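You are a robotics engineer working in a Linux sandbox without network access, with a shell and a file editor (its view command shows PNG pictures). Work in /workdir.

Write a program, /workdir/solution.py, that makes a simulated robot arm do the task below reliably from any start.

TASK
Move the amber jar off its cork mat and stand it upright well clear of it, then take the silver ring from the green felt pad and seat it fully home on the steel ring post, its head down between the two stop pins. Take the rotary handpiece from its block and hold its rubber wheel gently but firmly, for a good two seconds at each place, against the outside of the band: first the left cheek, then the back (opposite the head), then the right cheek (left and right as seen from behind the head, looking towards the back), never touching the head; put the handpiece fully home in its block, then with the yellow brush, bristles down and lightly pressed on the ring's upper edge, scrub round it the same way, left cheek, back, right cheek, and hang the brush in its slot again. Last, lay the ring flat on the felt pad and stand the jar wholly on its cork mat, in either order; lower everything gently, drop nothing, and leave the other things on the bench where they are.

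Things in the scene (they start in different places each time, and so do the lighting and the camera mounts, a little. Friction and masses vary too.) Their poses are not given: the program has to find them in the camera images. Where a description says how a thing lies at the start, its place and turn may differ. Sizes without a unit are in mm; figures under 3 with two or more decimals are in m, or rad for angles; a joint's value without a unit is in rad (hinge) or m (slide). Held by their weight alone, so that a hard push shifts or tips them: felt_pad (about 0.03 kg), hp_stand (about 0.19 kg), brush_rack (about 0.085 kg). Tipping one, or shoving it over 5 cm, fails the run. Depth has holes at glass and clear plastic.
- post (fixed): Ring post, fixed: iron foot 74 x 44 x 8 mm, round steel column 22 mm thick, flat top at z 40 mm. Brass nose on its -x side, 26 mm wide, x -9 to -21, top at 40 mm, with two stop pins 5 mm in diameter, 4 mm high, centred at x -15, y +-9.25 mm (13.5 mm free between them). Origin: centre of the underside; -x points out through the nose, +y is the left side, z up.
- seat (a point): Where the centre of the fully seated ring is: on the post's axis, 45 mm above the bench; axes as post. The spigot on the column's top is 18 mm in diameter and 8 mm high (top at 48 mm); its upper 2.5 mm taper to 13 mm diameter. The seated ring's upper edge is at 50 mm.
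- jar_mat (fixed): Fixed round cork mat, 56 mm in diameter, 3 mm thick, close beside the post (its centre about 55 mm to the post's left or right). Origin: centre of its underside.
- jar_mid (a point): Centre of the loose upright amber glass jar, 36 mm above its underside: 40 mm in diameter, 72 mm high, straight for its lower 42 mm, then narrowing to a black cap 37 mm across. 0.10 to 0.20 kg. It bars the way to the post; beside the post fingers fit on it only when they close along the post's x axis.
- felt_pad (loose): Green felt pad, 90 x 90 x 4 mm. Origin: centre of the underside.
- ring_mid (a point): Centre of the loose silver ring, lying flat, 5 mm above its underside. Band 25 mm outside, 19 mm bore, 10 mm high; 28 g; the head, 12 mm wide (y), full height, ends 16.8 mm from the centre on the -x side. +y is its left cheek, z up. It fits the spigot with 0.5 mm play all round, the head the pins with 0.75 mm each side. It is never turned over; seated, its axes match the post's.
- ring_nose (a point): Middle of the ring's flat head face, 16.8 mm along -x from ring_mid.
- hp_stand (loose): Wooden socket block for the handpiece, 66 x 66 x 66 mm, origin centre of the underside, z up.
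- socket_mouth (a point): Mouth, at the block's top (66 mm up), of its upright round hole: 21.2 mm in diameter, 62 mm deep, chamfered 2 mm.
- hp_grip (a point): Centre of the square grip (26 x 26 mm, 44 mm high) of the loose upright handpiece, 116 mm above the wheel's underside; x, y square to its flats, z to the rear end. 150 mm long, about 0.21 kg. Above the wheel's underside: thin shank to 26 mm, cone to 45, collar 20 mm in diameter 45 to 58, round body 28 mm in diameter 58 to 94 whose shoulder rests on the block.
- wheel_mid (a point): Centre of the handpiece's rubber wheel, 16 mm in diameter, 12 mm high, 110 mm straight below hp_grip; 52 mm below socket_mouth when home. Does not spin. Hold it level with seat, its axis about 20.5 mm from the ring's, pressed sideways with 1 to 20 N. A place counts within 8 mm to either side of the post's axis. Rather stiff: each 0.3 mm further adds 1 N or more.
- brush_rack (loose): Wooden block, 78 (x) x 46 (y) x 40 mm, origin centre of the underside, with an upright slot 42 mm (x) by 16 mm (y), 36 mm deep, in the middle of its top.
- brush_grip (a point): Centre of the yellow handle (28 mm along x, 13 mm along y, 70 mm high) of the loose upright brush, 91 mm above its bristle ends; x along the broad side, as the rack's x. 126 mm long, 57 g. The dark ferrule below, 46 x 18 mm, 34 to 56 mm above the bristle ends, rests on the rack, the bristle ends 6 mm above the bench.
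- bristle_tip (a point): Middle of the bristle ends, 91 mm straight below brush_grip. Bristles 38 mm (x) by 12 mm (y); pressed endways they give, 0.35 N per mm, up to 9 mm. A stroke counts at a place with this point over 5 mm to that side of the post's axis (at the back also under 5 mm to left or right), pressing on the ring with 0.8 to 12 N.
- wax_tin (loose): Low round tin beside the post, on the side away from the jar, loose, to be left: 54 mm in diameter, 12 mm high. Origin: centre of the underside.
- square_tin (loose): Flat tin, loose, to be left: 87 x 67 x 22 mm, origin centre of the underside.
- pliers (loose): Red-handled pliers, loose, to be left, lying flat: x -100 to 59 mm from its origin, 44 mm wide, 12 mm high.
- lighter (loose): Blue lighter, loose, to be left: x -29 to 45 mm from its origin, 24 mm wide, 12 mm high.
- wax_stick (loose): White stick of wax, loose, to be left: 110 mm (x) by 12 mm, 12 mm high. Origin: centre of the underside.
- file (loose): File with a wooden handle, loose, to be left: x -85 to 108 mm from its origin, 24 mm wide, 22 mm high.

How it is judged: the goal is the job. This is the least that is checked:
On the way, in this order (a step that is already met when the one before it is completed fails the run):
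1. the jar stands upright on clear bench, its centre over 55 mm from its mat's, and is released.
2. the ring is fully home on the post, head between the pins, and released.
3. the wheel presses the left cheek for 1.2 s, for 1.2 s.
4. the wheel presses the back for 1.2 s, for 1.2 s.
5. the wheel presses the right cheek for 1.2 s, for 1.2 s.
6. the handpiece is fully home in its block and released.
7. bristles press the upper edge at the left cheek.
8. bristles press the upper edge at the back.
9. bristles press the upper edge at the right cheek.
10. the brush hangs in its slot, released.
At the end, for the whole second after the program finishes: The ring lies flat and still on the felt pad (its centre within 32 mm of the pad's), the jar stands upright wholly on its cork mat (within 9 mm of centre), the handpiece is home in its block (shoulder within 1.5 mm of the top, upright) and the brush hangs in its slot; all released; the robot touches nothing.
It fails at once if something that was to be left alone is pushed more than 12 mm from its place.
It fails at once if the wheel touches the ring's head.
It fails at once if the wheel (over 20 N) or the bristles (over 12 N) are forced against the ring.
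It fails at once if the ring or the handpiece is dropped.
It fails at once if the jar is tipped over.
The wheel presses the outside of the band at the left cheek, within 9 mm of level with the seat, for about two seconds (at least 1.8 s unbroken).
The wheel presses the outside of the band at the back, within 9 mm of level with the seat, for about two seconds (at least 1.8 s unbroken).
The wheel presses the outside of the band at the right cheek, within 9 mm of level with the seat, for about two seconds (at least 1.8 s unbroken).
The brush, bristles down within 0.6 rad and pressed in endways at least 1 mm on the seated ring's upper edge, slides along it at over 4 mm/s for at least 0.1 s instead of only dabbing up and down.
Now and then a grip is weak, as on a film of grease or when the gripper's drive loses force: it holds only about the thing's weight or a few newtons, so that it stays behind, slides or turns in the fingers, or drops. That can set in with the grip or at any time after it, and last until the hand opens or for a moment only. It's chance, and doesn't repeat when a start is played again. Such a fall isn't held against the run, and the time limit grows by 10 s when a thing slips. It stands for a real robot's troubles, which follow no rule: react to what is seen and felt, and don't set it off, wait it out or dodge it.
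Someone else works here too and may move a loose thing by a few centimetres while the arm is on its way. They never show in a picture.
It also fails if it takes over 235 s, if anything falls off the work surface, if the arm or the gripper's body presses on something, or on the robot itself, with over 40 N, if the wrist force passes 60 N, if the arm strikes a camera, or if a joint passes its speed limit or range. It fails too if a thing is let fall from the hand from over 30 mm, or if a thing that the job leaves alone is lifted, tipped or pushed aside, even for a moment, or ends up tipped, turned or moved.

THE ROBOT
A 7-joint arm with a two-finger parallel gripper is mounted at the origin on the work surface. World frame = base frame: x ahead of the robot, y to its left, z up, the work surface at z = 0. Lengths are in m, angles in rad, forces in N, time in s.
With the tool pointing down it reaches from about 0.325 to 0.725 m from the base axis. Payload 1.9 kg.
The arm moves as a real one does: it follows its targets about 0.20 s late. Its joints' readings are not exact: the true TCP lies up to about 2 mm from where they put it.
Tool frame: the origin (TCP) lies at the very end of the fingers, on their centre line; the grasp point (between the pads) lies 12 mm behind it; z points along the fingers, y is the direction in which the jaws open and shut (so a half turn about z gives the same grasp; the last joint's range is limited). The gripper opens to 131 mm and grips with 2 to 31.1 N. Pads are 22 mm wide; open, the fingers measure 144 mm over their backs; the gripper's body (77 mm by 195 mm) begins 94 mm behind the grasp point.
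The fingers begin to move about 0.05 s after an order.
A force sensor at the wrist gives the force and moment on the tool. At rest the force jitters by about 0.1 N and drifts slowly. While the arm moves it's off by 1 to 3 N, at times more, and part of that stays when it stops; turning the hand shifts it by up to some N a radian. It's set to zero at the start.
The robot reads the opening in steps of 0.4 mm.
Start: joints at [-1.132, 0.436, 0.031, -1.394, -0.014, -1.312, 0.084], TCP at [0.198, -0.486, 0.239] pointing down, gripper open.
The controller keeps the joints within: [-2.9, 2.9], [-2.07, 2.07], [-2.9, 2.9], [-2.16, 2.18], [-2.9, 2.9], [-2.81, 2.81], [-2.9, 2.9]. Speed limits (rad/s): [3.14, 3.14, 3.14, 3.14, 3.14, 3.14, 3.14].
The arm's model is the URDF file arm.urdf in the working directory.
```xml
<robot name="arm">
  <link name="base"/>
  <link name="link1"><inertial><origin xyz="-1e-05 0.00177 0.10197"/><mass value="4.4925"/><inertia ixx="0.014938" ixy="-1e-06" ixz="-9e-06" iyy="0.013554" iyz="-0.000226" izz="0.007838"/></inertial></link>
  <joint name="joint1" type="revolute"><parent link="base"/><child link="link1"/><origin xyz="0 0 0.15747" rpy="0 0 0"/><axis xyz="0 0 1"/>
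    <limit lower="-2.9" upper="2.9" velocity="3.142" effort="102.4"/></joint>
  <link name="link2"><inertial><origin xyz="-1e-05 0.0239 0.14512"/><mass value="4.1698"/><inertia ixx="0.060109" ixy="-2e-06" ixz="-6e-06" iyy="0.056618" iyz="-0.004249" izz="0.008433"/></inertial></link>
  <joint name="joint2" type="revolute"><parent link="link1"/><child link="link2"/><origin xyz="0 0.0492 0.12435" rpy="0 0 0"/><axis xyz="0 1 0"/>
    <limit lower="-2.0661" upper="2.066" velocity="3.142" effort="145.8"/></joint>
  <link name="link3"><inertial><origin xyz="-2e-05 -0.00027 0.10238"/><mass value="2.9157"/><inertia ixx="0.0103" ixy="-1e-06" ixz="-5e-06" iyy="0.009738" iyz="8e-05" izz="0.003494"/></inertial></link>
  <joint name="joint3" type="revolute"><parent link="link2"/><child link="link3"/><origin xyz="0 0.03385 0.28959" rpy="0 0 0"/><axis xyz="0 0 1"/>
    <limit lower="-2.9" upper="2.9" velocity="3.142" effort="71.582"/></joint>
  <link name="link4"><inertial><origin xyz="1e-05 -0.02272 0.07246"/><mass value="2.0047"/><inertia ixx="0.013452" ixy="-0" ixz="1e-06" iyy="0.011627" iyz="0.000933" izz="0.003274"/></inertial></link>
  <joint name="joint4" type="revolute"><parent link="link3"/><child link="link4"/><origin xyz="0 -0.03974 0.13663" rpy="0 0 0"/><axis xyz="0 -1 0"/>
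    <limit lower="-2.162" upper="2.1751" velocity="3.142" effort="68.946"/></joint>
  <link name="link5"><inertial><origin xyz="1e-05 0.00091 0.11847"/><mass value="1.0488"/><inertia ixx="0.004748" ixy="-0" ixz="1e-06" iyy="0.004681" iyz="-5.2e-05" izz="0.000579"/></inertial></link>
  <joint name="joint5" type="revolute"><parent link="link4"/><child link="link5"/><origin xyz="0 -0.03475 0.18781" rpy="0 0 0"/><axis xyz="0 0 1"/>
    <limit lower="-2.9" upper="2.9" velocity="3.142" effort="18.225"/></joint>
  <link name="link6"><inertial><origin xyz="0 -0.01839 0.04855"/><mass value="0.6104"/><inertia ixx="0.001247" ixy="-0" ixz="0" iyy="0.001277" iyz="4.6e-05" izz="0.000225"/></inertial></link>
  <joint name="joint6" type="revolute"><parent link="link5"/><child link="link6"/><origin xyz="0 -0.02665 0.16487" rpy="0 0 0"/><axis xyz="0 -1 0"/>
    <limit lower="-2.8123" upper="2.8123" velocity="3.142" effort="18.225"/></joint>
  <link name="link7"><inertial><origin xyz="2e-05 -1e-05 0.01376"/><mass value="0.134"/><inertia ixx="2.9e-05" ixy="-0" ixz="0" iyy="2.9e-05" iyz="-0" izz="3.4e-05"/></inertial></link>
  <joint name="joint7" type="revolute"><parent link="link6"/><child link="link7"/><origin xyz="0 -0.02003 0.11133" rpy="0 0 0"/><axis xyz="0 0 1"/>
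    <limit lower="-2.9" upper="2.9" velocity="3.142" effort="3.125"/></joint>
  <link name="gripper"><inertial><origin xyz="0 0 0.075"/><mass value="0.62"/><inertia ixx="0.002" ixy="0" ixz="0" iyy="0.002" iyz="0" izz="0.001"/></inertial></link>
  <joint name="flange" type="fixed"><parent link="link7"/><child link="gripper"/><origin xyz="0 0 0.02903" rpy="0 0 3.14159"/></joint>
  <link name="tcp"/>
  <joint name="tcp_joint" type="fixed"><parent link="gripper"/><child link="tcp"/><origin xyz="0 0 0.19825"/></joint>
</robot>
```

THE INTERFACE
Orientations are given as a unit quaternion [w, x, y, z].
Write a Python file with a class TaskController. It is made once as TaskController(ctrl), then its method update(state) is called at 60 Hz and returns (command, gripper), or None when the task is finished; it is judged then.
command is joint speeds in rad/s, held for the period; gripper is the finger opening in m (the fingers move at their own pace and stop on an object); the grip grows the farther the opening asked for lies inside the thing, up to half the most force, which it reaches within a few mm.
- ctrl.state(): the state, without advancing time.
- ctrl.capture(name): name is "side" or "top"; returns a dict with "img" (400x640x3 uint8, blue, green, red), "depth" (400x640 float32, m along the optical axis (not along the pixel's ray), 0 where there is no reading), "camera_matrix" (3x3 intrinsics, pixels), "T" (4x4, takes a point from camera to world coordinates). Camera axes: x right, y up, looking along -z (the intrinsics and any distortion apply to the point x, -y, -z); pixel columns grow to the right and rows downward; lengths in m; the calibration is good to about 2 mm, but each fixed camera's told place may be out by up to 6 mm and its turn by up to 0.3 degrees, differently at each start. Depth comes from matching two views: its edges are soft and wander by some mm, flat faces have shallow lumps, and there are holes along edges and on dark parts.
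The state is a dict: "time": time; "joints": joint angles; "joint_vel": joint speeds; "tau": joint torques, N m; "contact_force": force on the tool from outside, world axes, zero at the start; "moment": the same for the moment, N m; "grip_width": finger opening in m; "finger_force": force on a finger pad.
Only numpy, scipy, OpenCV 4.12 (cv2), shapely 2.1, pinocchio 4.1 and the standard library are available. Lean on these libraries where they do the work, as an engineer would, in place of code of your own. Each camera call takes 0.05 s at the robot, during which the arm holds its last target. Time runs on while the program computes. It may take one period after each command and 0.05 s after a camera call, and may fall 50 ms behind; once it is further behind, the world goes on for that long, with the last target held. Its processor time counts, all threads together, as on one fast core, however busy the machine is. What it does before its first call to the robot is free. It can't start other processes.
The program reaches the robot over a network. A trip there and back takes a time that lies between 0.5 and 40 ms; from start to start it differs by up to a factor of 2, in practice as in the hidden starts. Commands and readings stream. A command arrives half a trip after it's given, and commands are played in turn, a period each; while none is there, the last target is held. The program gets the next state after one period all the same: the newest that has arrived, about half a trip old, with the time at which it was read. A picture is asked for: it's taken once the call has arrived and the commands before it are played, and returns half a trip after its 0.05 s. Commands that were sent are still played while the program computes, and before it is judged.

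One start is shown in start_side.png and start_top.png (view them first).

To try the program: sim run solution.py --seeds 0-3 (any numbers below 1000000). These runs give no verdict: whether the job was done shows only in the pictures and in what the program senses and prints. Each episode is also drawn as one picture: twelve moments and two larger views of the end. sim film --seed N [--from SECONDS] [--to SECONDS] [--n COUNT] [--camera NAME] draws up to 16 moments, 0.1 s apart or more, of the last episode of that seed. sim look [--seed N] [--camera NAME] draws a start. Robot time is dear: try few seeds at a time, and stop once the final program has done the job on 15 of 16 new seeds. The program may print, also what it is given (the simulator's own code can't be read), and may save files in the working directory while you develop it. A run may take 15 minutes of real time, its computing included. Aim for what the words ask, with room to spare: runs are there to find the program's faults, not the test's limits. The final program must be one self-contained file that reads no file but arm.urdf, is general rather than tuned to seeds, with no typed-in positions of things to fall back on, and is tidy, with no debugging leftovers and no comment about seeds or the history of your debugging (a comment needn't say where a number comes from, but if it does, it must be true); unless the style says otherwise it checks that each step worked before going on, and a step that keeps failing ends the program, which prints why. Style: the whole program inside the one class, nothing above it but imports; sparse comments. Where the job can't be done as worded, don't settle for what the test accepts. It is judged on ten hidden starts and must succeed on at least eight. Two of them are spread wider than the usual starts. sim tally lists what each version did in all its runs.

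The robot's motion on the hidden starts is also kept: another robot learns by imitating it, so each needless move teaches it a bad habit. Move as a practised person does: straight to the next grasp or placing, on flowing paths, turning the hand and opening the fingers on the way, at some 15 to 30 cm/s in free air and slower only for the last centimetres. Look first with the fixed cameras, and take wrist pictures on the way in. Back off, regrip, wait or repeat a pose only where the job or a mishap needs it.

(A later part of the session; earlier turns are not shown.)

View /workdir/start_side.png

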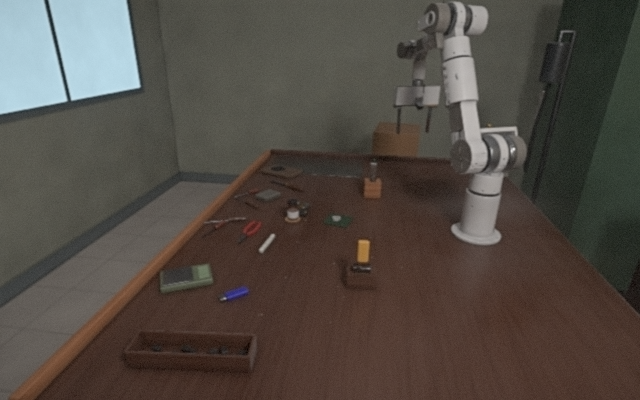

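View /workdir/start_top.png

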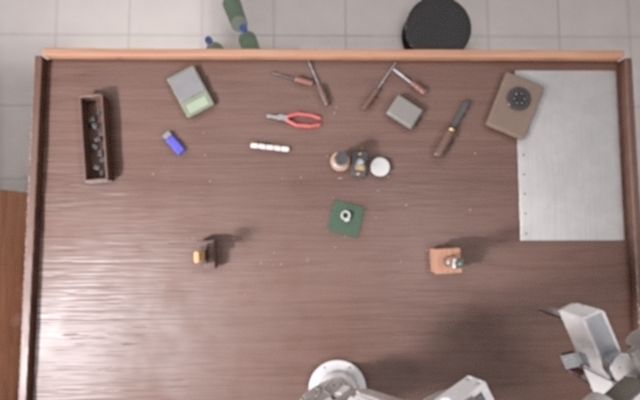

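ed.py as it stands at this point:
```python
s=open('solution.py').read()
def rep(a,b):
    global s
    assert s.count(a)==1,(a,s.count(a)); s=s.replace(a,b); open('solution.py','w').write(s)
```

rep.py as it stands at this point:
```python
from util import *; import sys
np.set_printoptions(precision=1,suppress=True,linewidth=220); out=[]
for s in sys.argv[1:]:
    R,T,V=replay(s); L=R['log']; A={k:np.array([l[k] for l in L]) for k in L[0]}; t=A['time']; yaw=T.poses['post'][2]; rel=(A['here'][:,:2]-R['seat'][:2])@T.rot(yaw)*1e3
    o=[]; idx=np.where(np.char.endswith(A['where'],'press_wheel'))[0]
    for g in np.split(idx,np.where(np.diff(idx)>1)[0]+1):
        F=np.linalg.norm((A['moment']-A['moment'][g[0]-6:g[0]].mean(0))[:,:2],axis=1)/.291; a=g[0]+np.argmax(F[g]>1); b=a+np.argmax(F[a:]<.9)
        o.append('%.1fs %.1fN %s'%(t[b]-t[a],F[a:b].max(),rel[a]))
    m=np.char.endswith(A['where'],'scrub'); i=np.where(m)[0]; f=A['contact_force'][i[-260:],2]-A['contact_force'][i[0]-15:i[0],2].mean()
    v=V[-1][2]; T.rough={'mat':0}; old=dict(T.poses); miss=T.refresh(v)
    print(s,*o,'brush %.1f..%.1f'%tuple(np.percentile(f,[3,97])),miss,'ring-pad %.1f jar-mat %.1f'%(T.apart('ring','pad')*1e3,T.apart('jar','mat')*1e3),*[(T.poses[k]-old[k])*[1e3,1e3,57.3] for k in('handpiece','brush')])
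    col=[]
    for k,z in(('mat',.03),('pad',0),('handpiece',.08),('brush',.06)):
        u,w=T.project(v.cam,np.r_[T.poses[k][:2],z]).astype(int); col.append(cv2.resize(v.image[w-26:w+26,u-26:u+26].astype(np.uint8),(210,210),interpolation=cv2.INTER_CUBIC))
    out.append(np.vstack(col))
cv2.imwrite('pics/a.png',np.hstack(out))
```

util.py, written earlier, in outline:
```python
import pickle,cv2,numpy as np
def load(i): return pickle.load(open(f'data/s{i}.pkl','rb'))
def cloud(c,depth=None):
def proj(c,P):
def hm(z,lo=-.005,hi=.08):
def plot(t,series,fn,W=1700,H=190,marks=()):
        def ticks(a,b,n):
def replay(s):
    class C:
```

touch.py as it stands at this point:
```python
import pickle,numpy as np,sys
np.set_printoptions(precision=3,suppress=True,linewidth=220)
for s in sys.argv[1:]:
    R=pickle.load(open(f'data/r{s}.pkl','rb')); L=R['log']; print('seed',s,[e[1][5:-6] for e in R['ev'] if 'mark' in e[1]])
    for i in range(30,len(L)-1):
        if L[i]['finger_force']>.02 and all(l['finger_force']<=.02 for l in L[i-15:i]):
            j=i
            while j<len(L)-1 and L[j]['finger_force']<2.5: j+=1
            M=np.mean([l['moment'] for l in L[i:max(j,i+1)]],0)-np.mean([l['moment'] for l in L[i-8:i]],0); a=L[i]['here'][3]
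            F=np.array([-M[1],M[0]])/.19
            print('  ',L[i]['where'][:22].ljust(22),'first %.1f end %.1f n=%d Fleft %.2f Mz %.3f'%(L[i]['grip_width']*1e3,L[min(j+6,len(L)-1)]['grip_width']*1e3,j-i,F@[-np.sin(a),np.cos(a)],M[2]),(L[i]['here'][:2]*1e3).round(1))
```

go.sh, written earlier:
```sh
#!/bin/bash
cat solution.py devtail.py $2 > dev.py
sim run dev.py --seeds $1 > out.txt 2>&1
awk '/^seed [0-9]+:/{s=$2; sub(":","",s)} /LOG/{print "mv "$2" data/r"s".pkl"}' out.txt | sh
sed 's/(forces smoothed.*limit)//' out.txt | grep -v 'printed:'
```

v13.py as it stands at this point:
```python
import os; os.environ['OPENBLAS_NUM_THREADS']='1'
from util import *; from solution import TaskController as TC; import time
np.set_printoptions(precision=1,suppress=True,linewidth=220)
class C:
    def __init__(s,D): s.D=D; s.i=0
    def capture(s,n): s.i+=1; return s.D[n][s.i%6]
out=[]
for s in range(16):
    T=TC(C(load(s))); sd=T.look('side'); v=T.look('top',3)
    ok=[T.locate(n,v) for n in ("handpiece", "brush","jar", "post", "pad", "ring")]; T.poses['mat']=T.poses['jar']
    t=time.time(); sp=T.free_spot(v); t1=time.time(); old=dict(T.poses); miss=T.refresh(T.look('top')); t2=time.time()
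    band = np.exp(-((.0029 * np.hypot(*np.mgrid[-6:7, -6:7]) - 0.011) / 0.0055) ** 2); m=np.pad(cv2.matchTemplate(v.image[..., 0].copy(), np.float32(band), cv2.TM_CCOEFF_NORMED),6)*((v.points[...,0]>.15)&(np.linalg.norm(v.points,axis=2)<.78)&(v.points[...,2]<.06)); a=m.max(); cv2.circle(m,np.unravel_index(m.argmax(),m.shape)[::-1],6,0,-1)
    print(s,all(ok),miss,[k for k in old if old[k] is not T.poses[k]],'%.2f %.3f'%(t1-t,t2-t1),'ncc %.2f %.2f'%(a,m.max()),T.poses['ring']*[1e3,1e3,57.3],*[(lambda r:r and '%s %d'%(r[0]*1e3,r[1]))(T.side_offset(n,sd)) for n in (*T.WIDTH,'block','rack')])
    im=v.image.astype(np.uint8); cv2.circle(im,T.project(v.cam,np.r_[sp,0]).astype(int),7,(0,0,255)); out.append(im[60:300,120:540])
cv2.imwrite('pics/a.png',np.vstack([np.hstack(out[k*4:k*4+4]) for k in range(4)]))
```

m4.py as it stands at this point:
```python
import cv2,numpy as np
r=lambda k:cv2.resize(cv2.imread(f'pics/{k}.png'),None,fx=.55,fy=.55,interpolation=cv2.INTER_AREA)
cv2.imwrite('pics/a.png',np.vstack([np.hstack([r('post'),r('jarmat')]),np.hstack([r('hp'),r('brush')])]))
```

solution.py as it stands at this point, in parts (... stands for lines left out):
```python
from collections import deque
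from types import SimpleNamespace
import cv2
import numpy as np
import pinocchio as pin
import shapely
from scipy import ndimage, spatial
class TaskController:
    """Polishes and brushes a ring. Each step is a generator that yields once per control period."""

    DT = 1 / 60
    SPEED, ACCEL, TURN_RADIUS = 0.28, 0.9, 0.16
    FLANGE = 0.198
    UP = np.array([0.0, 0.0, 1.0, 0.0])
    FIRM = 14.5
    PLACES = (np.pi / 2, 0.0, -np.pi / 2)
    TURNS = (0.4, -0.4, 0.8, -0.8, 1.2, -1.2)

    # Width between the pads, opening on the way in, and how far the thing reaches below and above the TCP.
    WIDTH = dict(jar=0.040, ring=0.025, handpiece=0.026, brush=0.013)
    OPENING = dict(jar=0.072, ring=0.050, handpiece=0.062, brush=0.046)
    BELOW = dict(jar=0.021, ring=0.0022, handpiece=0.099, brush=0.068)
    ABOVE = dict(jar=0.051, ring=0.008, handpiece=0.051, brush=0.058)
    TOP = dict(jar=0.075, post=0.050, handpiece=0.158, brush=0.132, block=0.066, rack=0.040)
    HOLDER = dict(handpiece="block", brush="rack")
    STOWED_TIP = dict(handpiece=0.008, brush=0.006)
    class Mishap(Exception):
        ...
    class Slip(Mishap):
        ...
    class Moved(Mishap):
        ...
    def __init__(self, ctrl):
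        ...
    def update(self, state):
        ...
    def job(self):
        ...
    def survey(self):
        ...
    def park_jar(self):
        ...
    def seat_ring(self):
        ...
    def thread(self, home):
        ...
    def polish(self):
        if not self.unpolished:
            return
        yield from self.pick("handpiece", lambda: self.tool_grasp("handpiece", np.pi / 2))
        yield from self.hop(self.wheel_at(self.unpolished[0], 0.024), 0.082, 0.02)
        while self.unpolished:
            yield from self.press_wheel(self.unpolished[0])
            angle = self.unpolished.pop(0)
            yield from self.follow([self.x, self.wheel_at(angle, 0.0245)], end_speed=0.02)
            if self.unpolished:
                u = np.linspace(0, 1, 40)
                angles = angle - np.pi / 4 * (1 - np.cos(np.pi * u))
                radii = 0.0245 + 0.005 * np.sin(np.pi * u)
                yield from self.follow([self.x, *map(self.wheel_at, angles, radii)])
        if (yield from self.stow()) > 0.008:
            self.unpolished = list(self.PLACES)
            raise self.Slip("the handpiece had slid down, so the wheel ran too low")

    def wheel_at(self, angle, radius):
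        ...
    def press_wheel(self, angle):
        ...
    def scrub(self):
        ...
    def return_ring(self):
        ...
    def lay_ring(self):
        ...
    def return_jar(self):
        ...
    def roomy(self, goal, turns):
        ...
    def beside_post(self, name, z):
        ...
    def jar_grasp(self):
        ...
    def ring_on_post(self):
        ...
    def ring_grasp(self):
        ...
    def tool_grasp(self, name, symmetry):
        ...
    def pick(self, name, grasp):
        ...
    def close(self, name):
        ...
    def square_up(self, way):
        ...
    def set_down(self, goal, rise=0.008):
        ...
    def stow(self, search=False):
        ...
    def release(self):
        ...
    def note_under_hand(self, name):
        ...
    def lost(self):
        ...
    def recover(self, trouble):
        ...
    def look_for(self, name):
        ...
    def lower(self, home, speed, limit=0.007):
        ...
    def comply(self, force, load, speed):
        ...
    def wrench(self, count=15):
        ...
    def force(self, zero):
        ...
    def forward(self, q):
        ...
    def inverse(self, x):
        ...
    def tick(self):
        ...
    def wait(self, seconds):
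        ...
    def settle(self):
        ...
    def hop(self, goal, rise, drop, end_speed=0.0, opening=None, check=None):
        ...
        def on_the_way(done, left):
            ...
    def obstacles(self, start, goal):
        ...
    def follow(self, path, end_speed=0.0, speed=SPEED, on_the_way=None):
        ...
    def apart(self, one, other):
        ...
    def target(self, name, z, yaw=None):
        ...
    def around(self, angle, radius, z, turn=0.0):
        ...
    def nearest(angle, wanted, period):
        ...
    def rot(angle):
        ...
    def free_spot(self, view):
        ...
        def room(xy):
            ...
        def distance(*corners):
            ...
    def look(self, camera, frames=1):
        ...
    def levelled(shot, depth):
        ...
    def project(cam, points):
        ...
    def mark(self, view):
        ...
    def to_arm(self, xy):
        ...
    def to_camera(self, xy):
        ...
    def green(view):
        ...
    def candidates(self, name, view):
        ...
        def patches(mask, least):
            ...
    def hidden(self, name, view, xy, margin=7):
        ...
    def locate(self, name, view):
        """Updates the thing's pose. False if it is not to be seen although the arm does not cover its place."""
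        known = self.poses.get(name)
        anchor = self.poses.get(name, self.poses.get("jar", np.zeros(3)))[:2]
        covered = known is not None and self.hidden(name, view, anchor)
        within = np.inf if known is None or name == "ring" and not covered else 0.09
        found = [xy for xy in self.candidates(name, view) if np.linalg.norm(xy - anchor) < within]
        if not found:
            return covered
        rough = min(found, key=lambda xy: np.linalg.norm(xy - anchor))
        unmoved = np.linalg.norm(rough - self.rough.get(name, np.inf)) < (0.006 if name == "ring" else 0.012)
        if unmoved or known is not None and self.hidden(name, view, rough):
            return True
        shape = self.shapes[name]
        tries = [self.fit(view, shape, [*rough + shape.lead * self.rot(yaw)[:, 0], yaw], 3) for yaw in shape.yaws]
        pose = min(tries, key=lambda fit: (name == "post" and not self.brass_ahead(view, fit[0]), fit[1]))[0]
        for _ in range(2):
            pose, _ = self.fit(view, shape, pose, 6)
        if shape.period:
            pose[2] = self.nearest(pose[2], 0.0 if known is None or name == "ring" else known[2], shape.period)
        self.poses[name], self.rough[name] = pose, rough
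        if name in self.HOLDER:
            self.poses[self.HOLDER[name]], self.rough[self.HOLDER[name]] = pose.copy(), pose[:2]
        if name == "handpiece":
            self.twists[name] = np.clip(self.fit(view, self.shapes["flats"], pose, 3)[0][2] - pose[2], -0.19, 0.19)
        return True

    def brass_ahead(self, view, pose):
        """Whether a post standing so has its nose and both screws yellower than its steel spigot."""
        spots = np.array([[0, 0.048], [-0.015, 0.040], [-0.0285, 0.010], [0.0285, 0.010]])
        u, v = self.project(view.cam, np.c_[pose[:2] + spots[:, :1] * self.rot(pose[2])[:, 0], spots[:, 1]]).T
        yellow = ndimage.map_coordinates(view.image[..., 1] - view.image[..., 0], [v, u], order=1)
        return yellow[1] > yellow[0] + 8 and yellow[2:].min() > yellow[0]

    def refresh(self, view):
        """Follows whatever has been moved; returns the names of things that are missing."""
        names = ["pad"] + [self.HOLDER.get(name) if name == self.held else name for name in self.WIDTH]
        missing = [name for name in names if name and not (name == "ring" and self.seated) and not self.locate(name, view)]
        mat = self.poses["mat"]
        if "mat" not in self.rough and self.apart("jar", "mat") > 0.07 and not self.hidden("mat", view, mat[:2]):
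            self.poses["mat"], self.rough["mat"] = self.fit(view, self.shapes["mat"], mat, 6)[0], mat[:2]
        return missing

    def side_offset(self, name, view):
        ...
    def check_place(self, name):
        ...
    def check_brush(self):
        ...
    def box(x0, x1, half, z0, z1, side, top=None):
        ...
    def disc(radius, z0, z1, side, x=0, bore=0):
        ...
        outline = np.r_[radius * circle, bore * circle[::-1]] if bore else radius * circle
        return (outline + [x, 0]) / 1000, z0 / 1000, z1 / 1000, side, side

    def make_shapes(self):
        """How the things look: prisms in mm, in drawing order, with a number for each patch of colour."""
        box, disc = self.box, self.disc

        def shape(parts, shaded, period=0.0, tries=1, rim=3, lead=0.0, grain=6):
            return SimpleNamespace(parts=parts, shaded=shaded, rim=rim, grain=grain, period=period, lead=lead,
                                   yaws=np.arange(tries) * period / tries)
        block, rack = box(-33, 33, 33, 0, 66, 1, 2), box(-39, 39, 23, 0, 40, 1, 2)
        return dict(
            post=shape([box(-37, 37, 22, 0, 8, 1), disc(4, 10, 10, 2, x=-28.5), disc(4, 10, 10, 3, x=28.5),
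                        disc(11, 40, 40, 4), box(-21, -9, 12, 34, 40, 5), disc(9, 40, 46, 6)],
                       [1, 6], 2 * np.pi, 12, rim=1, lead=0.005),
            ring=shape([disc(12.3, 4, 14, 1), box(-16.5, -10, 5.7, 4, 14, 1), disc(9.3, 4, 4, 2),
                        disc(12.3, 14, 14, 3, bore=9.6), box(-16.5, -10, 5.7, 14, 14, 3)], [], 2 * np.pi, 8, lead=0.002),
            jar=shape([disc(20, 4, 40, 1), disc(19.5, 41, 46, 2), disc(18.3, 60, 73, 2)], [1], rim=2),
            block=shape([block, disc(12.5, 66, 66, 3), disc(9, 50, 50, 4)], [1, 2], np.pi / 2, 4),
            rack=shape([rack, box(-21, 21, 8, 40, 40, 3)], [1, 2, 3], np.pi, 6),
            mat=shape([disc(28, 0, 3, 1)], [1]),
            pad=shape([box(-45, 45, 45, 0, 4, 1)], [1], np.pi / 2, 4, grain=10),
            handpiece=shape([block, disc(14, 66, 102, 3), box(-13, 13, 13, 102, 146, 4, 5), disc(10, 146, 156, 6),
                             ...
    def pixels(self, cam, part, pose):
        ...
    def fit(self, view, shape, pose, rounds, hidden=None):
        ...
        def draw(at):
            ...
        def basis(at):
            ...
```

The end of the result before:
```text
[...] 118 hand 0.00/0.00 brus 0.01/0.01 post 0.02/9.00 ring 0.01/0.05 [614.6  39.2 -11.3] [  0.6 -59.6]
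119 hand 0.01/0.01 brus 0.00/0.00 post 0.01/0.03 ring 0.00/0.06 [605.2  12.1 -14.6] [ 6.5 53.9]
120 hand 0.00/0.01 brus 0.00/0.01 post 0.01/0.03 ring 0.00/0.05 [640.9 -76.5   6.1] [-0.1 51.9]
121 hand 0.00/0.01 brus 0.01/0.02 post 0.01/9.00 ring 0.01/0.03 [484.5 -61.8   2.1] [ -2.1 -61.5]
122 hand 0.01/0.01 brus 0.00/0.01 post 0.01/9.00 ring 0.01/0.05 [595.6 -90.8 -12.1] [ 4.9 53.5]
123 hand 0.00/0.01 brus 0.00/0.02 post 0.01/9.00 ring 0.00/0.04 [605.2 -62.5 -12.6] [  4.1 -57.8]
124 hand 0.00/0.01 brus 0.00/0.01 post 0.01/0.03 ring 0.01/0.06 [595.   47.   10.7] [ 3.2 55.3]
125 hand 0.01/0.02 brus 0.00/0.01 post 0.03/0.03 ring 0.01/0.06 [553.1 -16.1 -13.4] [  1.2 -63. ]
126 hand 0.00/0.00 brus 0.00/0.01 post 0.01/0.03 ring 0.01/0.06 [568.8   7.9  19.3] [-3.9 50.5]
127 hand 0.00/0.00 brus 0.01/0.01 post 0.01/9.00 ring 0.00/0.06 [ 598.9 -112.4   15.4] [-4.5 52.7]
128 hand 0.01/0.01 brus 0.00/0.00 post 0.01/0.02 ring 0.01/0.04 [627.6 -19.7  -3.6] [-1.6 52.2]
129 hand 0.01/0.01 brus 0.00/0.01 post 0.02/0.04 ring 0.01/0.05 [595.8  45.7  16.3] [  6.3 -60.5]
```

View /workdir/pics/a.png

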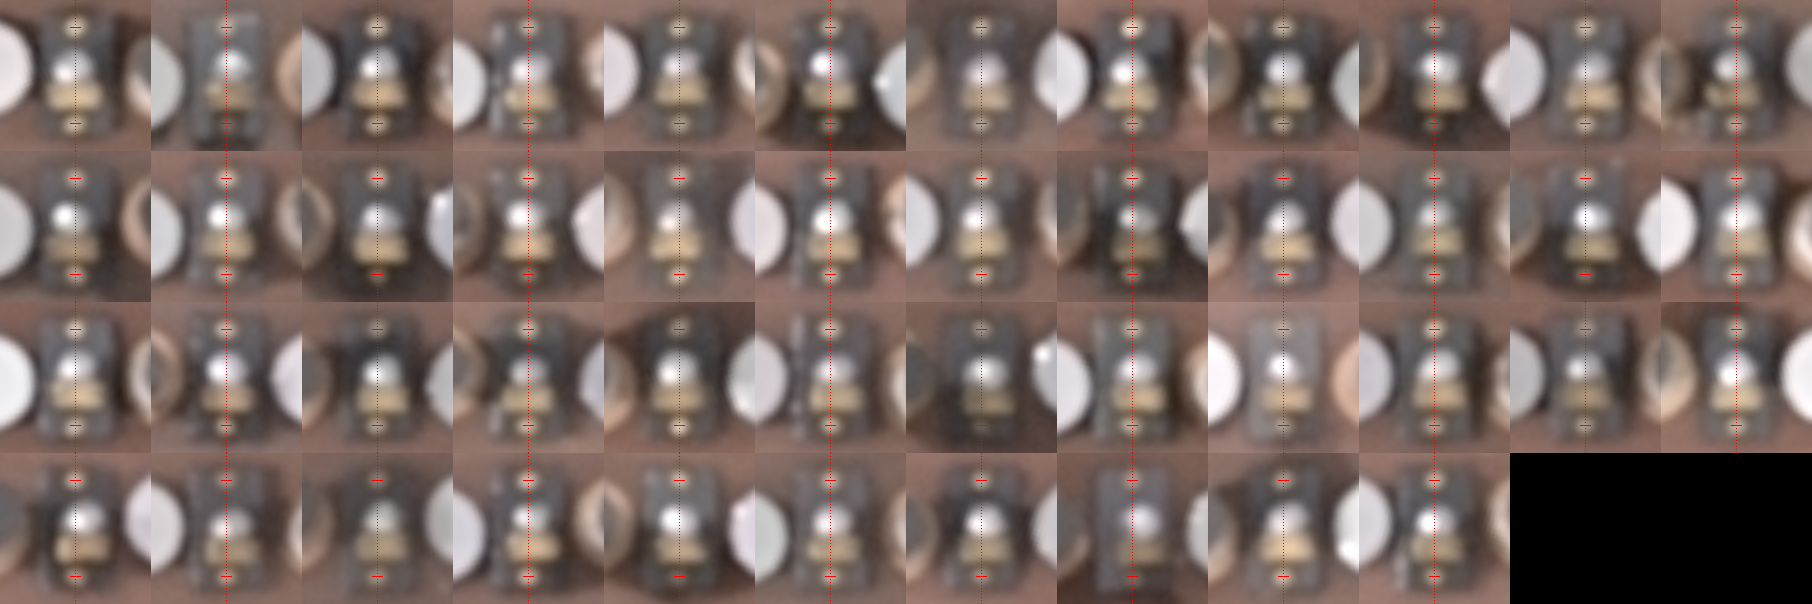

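```bash
cd /workdir; python3 - <<'E'
import ed
from ed import rep
rep('''        tries = [self.fit(view, shape, [*rough + shape.lead * self.rot(yaw)[:, 0], yaw], 3) for yaw in shape.yaws]
''','''        tries = [self.fit(view, shape, [*rough + shape.lead * self.rot(yaw)[:, 0], yaw], 4)
                 for yaw in self.likely_turns(name, view, rough)]
''')
s=ed.s; a=s.index("    def brass_ahead"); b=s.index("    def refresh(")
rep(s[a:b],'''    def likely_turns(self, name, view, xy):
        shape = self.shapes[name]
        if name == "post":
            dx, dy = self.poses["jar"][:2] - xy
            return [np.arctan2(dy, dx) + side * np.pi / 2 + skew for side in (-1, 1) for skew in (-0.3, 0, 0.3)]
        if name in (*self.HOLDER, *self.HOLDER.values()):
            outline, _, top = shape.parts[0][:3]
            p = view.points[abs(view.points[..., 2] - 0.8 * top) < 0.4 * top][:, :2] - xy
            p = p[np.linalg.norm(p, axis=1) < 0.055]
            yaws = np.arange(0, shape.period, 0.04)
            spill = [np.maximum(abs(p @ self.rot(yaw)) - outline.max(axis=0), 0).sum() for yaw in yaws]
            return yaws[np.argmin(spill)] + np.array([-0.12, 0.12])
        return np.arange(0, shape.period or 0.1, np.pi / 5)

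    def brass_ahead(self, view, pose):
        """Whether a post standing so has its nose yellower than its steel spigot."""
        nose = pose[:2] - 0.015 * self.rot(pose[2])[:, 0]
        u, v = self.project(view.cam, np.array([[*nose, 0.040], [*pose[:2], 0.048]])).T
        yellow = ndimage.map_coordinates(view.image[..., 1] - view.image[..., 0], [v, u], order=1)
        return yellow[0] > yellow[1] + 6

''')
rep('''period=0.0, tries=1, rim''','''period=0.0, rim''')
rep('''lead=lead,
                                   yaws=np.arange(tries) * period / tries)''','lead=lead)')
s=ed.s
for a,b in (("2 * np.pi, 12, rim","2 * np.pi, rim"),("2 * np.pi, 8, lead","2 * np.pi, lead"),("np.pi / 2, 4)","np.pi / 2)"),("np.pi, 6)","np.pi)"),("np.pi / 2, 4, grain","np.pi / 2, grain")):
    assert a in s; s=s.replace(a,b)
open('solution.py','w').write(s)
E
cat > v20.py <<'E'
import os; os.environ['OPENBLAS_NUM_THREADS']='1'
from util import *; from solution import TaskController as TC
from multiprocessing import Pool
np.set_printoptions(precision=1,suppress=True,linewidth=220)
class C:
    def __init__(s,D): s.D=D; s.i=0
    def capture(s,n): s.i+=1; return s.D[n][s.i%len(s.D[n])]
N=("handpiece", "brush","jar", "post", "pad", "ring")
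def f(s):
    T=TC(C(load(s))); P=[]
    for fr in (1,3):
        v=T.look('top',fr); T.poses={}; T.rough={}
        for n in N: assert T.locate(n,v)
        P.append(dict(T.poses))
    d=[[np.linalg.norm((P[0][n]-P[1][n])[:2])*1e3,abs(P[0][n]-P[1][n])[2]*57.3] for n in N]
    g=[(T.nearest(np.mean(T.likely_turns(n,v,T.rough[n])),T.poses[n][2],T.shapes[n].period)-T.poses[n][2])*57.3 for n in N[:2]]; ims=[]
    for n,z,r in(('post',.01,.045),('handpiece',.066,.05),('brush',.04,.055),('ring',.014,.024)):
        p=T.poses[n]; a=np.linspace(r,-r,91); X,Y=np.meshgrid(a,a,indexing='ij'); xy=np.dstack([X,Y])@T.rot(p[2]).T+p[:2]
        im=(cv2.remap(v.image,T.project(v.cam,np.dstack([xy,X*0+z])).astype(np.float32),None,cv2.INTER_CUBIC)*(1.5 if n=='brush' else 1)).clip(0,255).astype(np.uint8); im[::3,45]=(0,0,255); ims.append(im)
    return d,g,np.vstack([np.hstack(ims[:2]),np.hstack(ims[2:])]),T.poses['post'][2]*57.3
R=Pool(4).map(f,[*range(16),*range(100,130)])
print(np.max([r[0] for r in R],0).T); print(np.array([r[1] for r in R]).T); print(np.array([r[3] for r in R]))
out=[r[2] for r in R]; out+=[out[0]*0]*4
cv2.imwrite('pics/a.png',np.vstack([np.hstack(out[k*10:k*10+10]) for k in range(5)]))
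E
python3 v20.py
```

View /workdir/pics/a.png

```text
[[ 0.4  0.3  0.6  0.2  1.3  0.3]
 [ 1.6  2.7  0.   0.6 39.9  3.3]]
[[-3.5  9.3 -2.9  3.1 -0.5 -5.4 -3.   3.5  0.1  2.1 -1.5 -1.1  0.2 -0.  -2.1 -2.  -2.3 -1.6  6.   7.9 -1.   5.  -1.3 -0.4  0.2  0.8 -1.1  0.8  5.7  2.4  7.8  3.3  1.  -2.1  0.2 -1.2  4.4 -1.4  7.5 -0.6  3.6 -2.4  4.1
  -2.1  0.4 -2.3]
 [ 0.7  0.8  4.9 -0.3 -3.   1.9  1.5 -2.1  0.2 -3.   2.1 -1.6 -2.7 -1.3  1.7  2.  -6.6 -0.8 -3.   2.9  4.7 -4.6  3.5 -1.9 -0.8  1.  -4.2  2.1  1.8 -5.6  4.3  3.9  0.7  1.6 -2.7  1.4  4.9  0.1 -2.1 -0.7  2.7  3.6 -1.9
  -2.9 -6.4 -3. ]]
[-19.5  16.9 -16.6   2.7 -16.6  -8.3  -4.4 -10.2  11.8  11.3 -13.9 -19.1 -13.1  -8.7  14.5 -18.1 -18.6   3.8  -8.2  14.8 -15.9   0.2  -0.7   9.6  -6.1  -5.8   0.    5.8 -19.4   4.    9.   12.8  17.3  -5.3 -11.4 -14.6
   6.    2.1 -12.1 -12.6  10.7 -13.3  19.3  15.3  -3.6  16.3]
```

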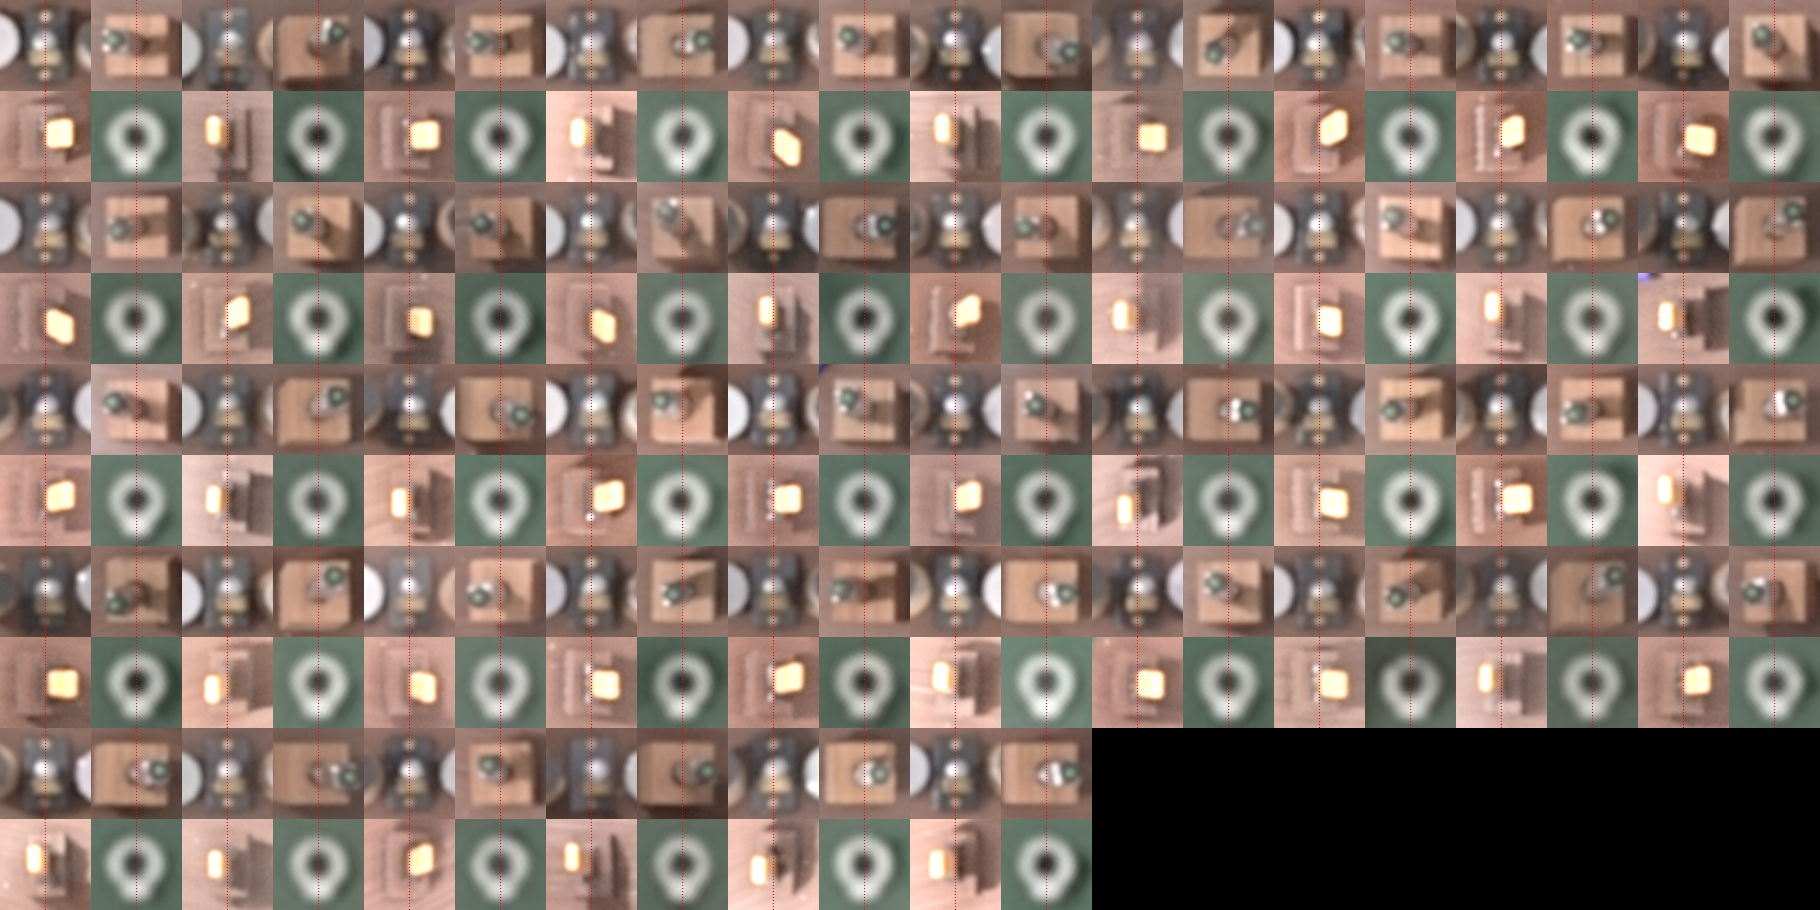

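```bash
cd /workdir; python3 - <<'E'
from ed import rep
rep("np.arange(0, shape.period or 0.1, np.pi / 5)","np.arange(8 if shape.period else 1) * shape.period / 8")
E
for s in 105 113 120-121; do ./go.sh $s audit.py | grep -v -e drawn -e ' run$'; done; python3 rep.py 105 113 120 121; python3 touch.py 105 113 120 121 | grep return_jar
```

View /workdir/pics/a.png

```text
seed 105: ran (71.78 s, 1.11 s of it while the program computed)
  peaks : {'wrist_N': 5.69, 'joint_speed': 0.54}
    LOG data/run_3519010.pkl t=70.2 j 0.0 | SEAT 0.4 1.7s [0.  0.9 0. ] | h 0.4 | b 0.2 | r 0.3 | j 0.3
seed 113: ran (73.36 s, 0.94 s of it while the program computed)
  peaks : {'wrist_N': 5.41, 'joint_speed': 0.55}
    return_jar at 58.8 s: the jar has been moved
    LOG data/run_3558111.pkl t=71.8 j 0.0 | SEAT 0.3 1.5s [ 0.2 -0.2  0. ] | h 0.5 | b 0.2 | r 0.3 | j 0.3
seed 120: ran (71.32 s, 0.94 s of it while the program computed)
  peaks : {'wrist_N': 5.64, 'joint_speed': 0.54}
    park_jar at 5.7 s: the grip on the jar gave way
    LOG data/run_3427574.pkl t=69.8 j 0.0 | SEAT 0.4 1.6s [ 0.2 -0.8  0. ] | SQ 27.1>27.1 way -1 turn 0 | h 0.3 | b 0.2 | r 0.4 | j 0.2
    WEAK 5.70-5.73 jar job/park_jar/set_down/hop/follow ff 9.9
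seed 121: ran (71.36 s, 0.93 s of it while the program computed)
  peaks : {'wrist_N': 5.51, 'joint_speed': 0.55}
    LOG data/run_3737566.pkl t=69.8 j 0.2 | SEAT 0.2 2.4s [ 1.7 -1.1  2.7] | SQ 27.1>27.1 way 1 turn 0 | h 0.3 | b 0.2 | r 0.2 | j 0.2
105 2.6s 5.8N [ 0.1 19.7] 2.5s 5.8N [17.4  0.1] 2.7s 5.7N [  0.1 -19.4] brush 1.6..2.4 [] ring-pad 4.2 jar-mat 4.8 [-0.7 -0.3 -0.4] [ 0.4 -0.   0.1]
113 2.5s 5.7N [-0.  19.1] 2.5s 5.8N [20.2 -0. ] 2.7s 5.6N [ -0.2 -20.4] brush 1.5..2.3 [] ring-pad 0.6 jar-mat 3.9 [-0.2  0.2  0.8] [ 0.3 -0.3  1.5]
120 2.6s 5.8N [ 0.3 18. ] 2.5s 5.9N [19.8 -0. ] 2.7s 5.6N [ -0.3 -20.4] brush 1.7..2.6 [] ring-pad 0.5 jar-mat 2.2 [-0.4 -1.4 -0.7] [-0.2  0.8  0.2]
121 2.5s 5.7N [ 0.1 18.2] 2.5s 5.8N [17.3 -0. ] 2.6s 5.6N [ -0.3 -20.8] brush 1.8..2.5 [] ring-pad 4.7 jar-mat 0.4 [-0.8 -0.2 -0.3] [ 0.3  0.4 -0.4]
   job/return_jar/pick/cl first 41.9 end 39.4 n=4 Fleft 0.30 Mz -0.004 [520.   -0.3]
   job/return_jar/pick/cl first 44.0 end 39.4 n=5 Fleft 0.40 Mz 0.001 [ 421.9 -153.2]
   job/return_jar/pick/cl first 43.6 end 39.4 n=6 Fleft 0.42 Mz 0.001 [530.1 -37.1]
   job/return_jar/pick/cl first 43.6 end 39.4 n=6 Fleft 0.43 Mz 0.007 [384.6 -86.4]
```

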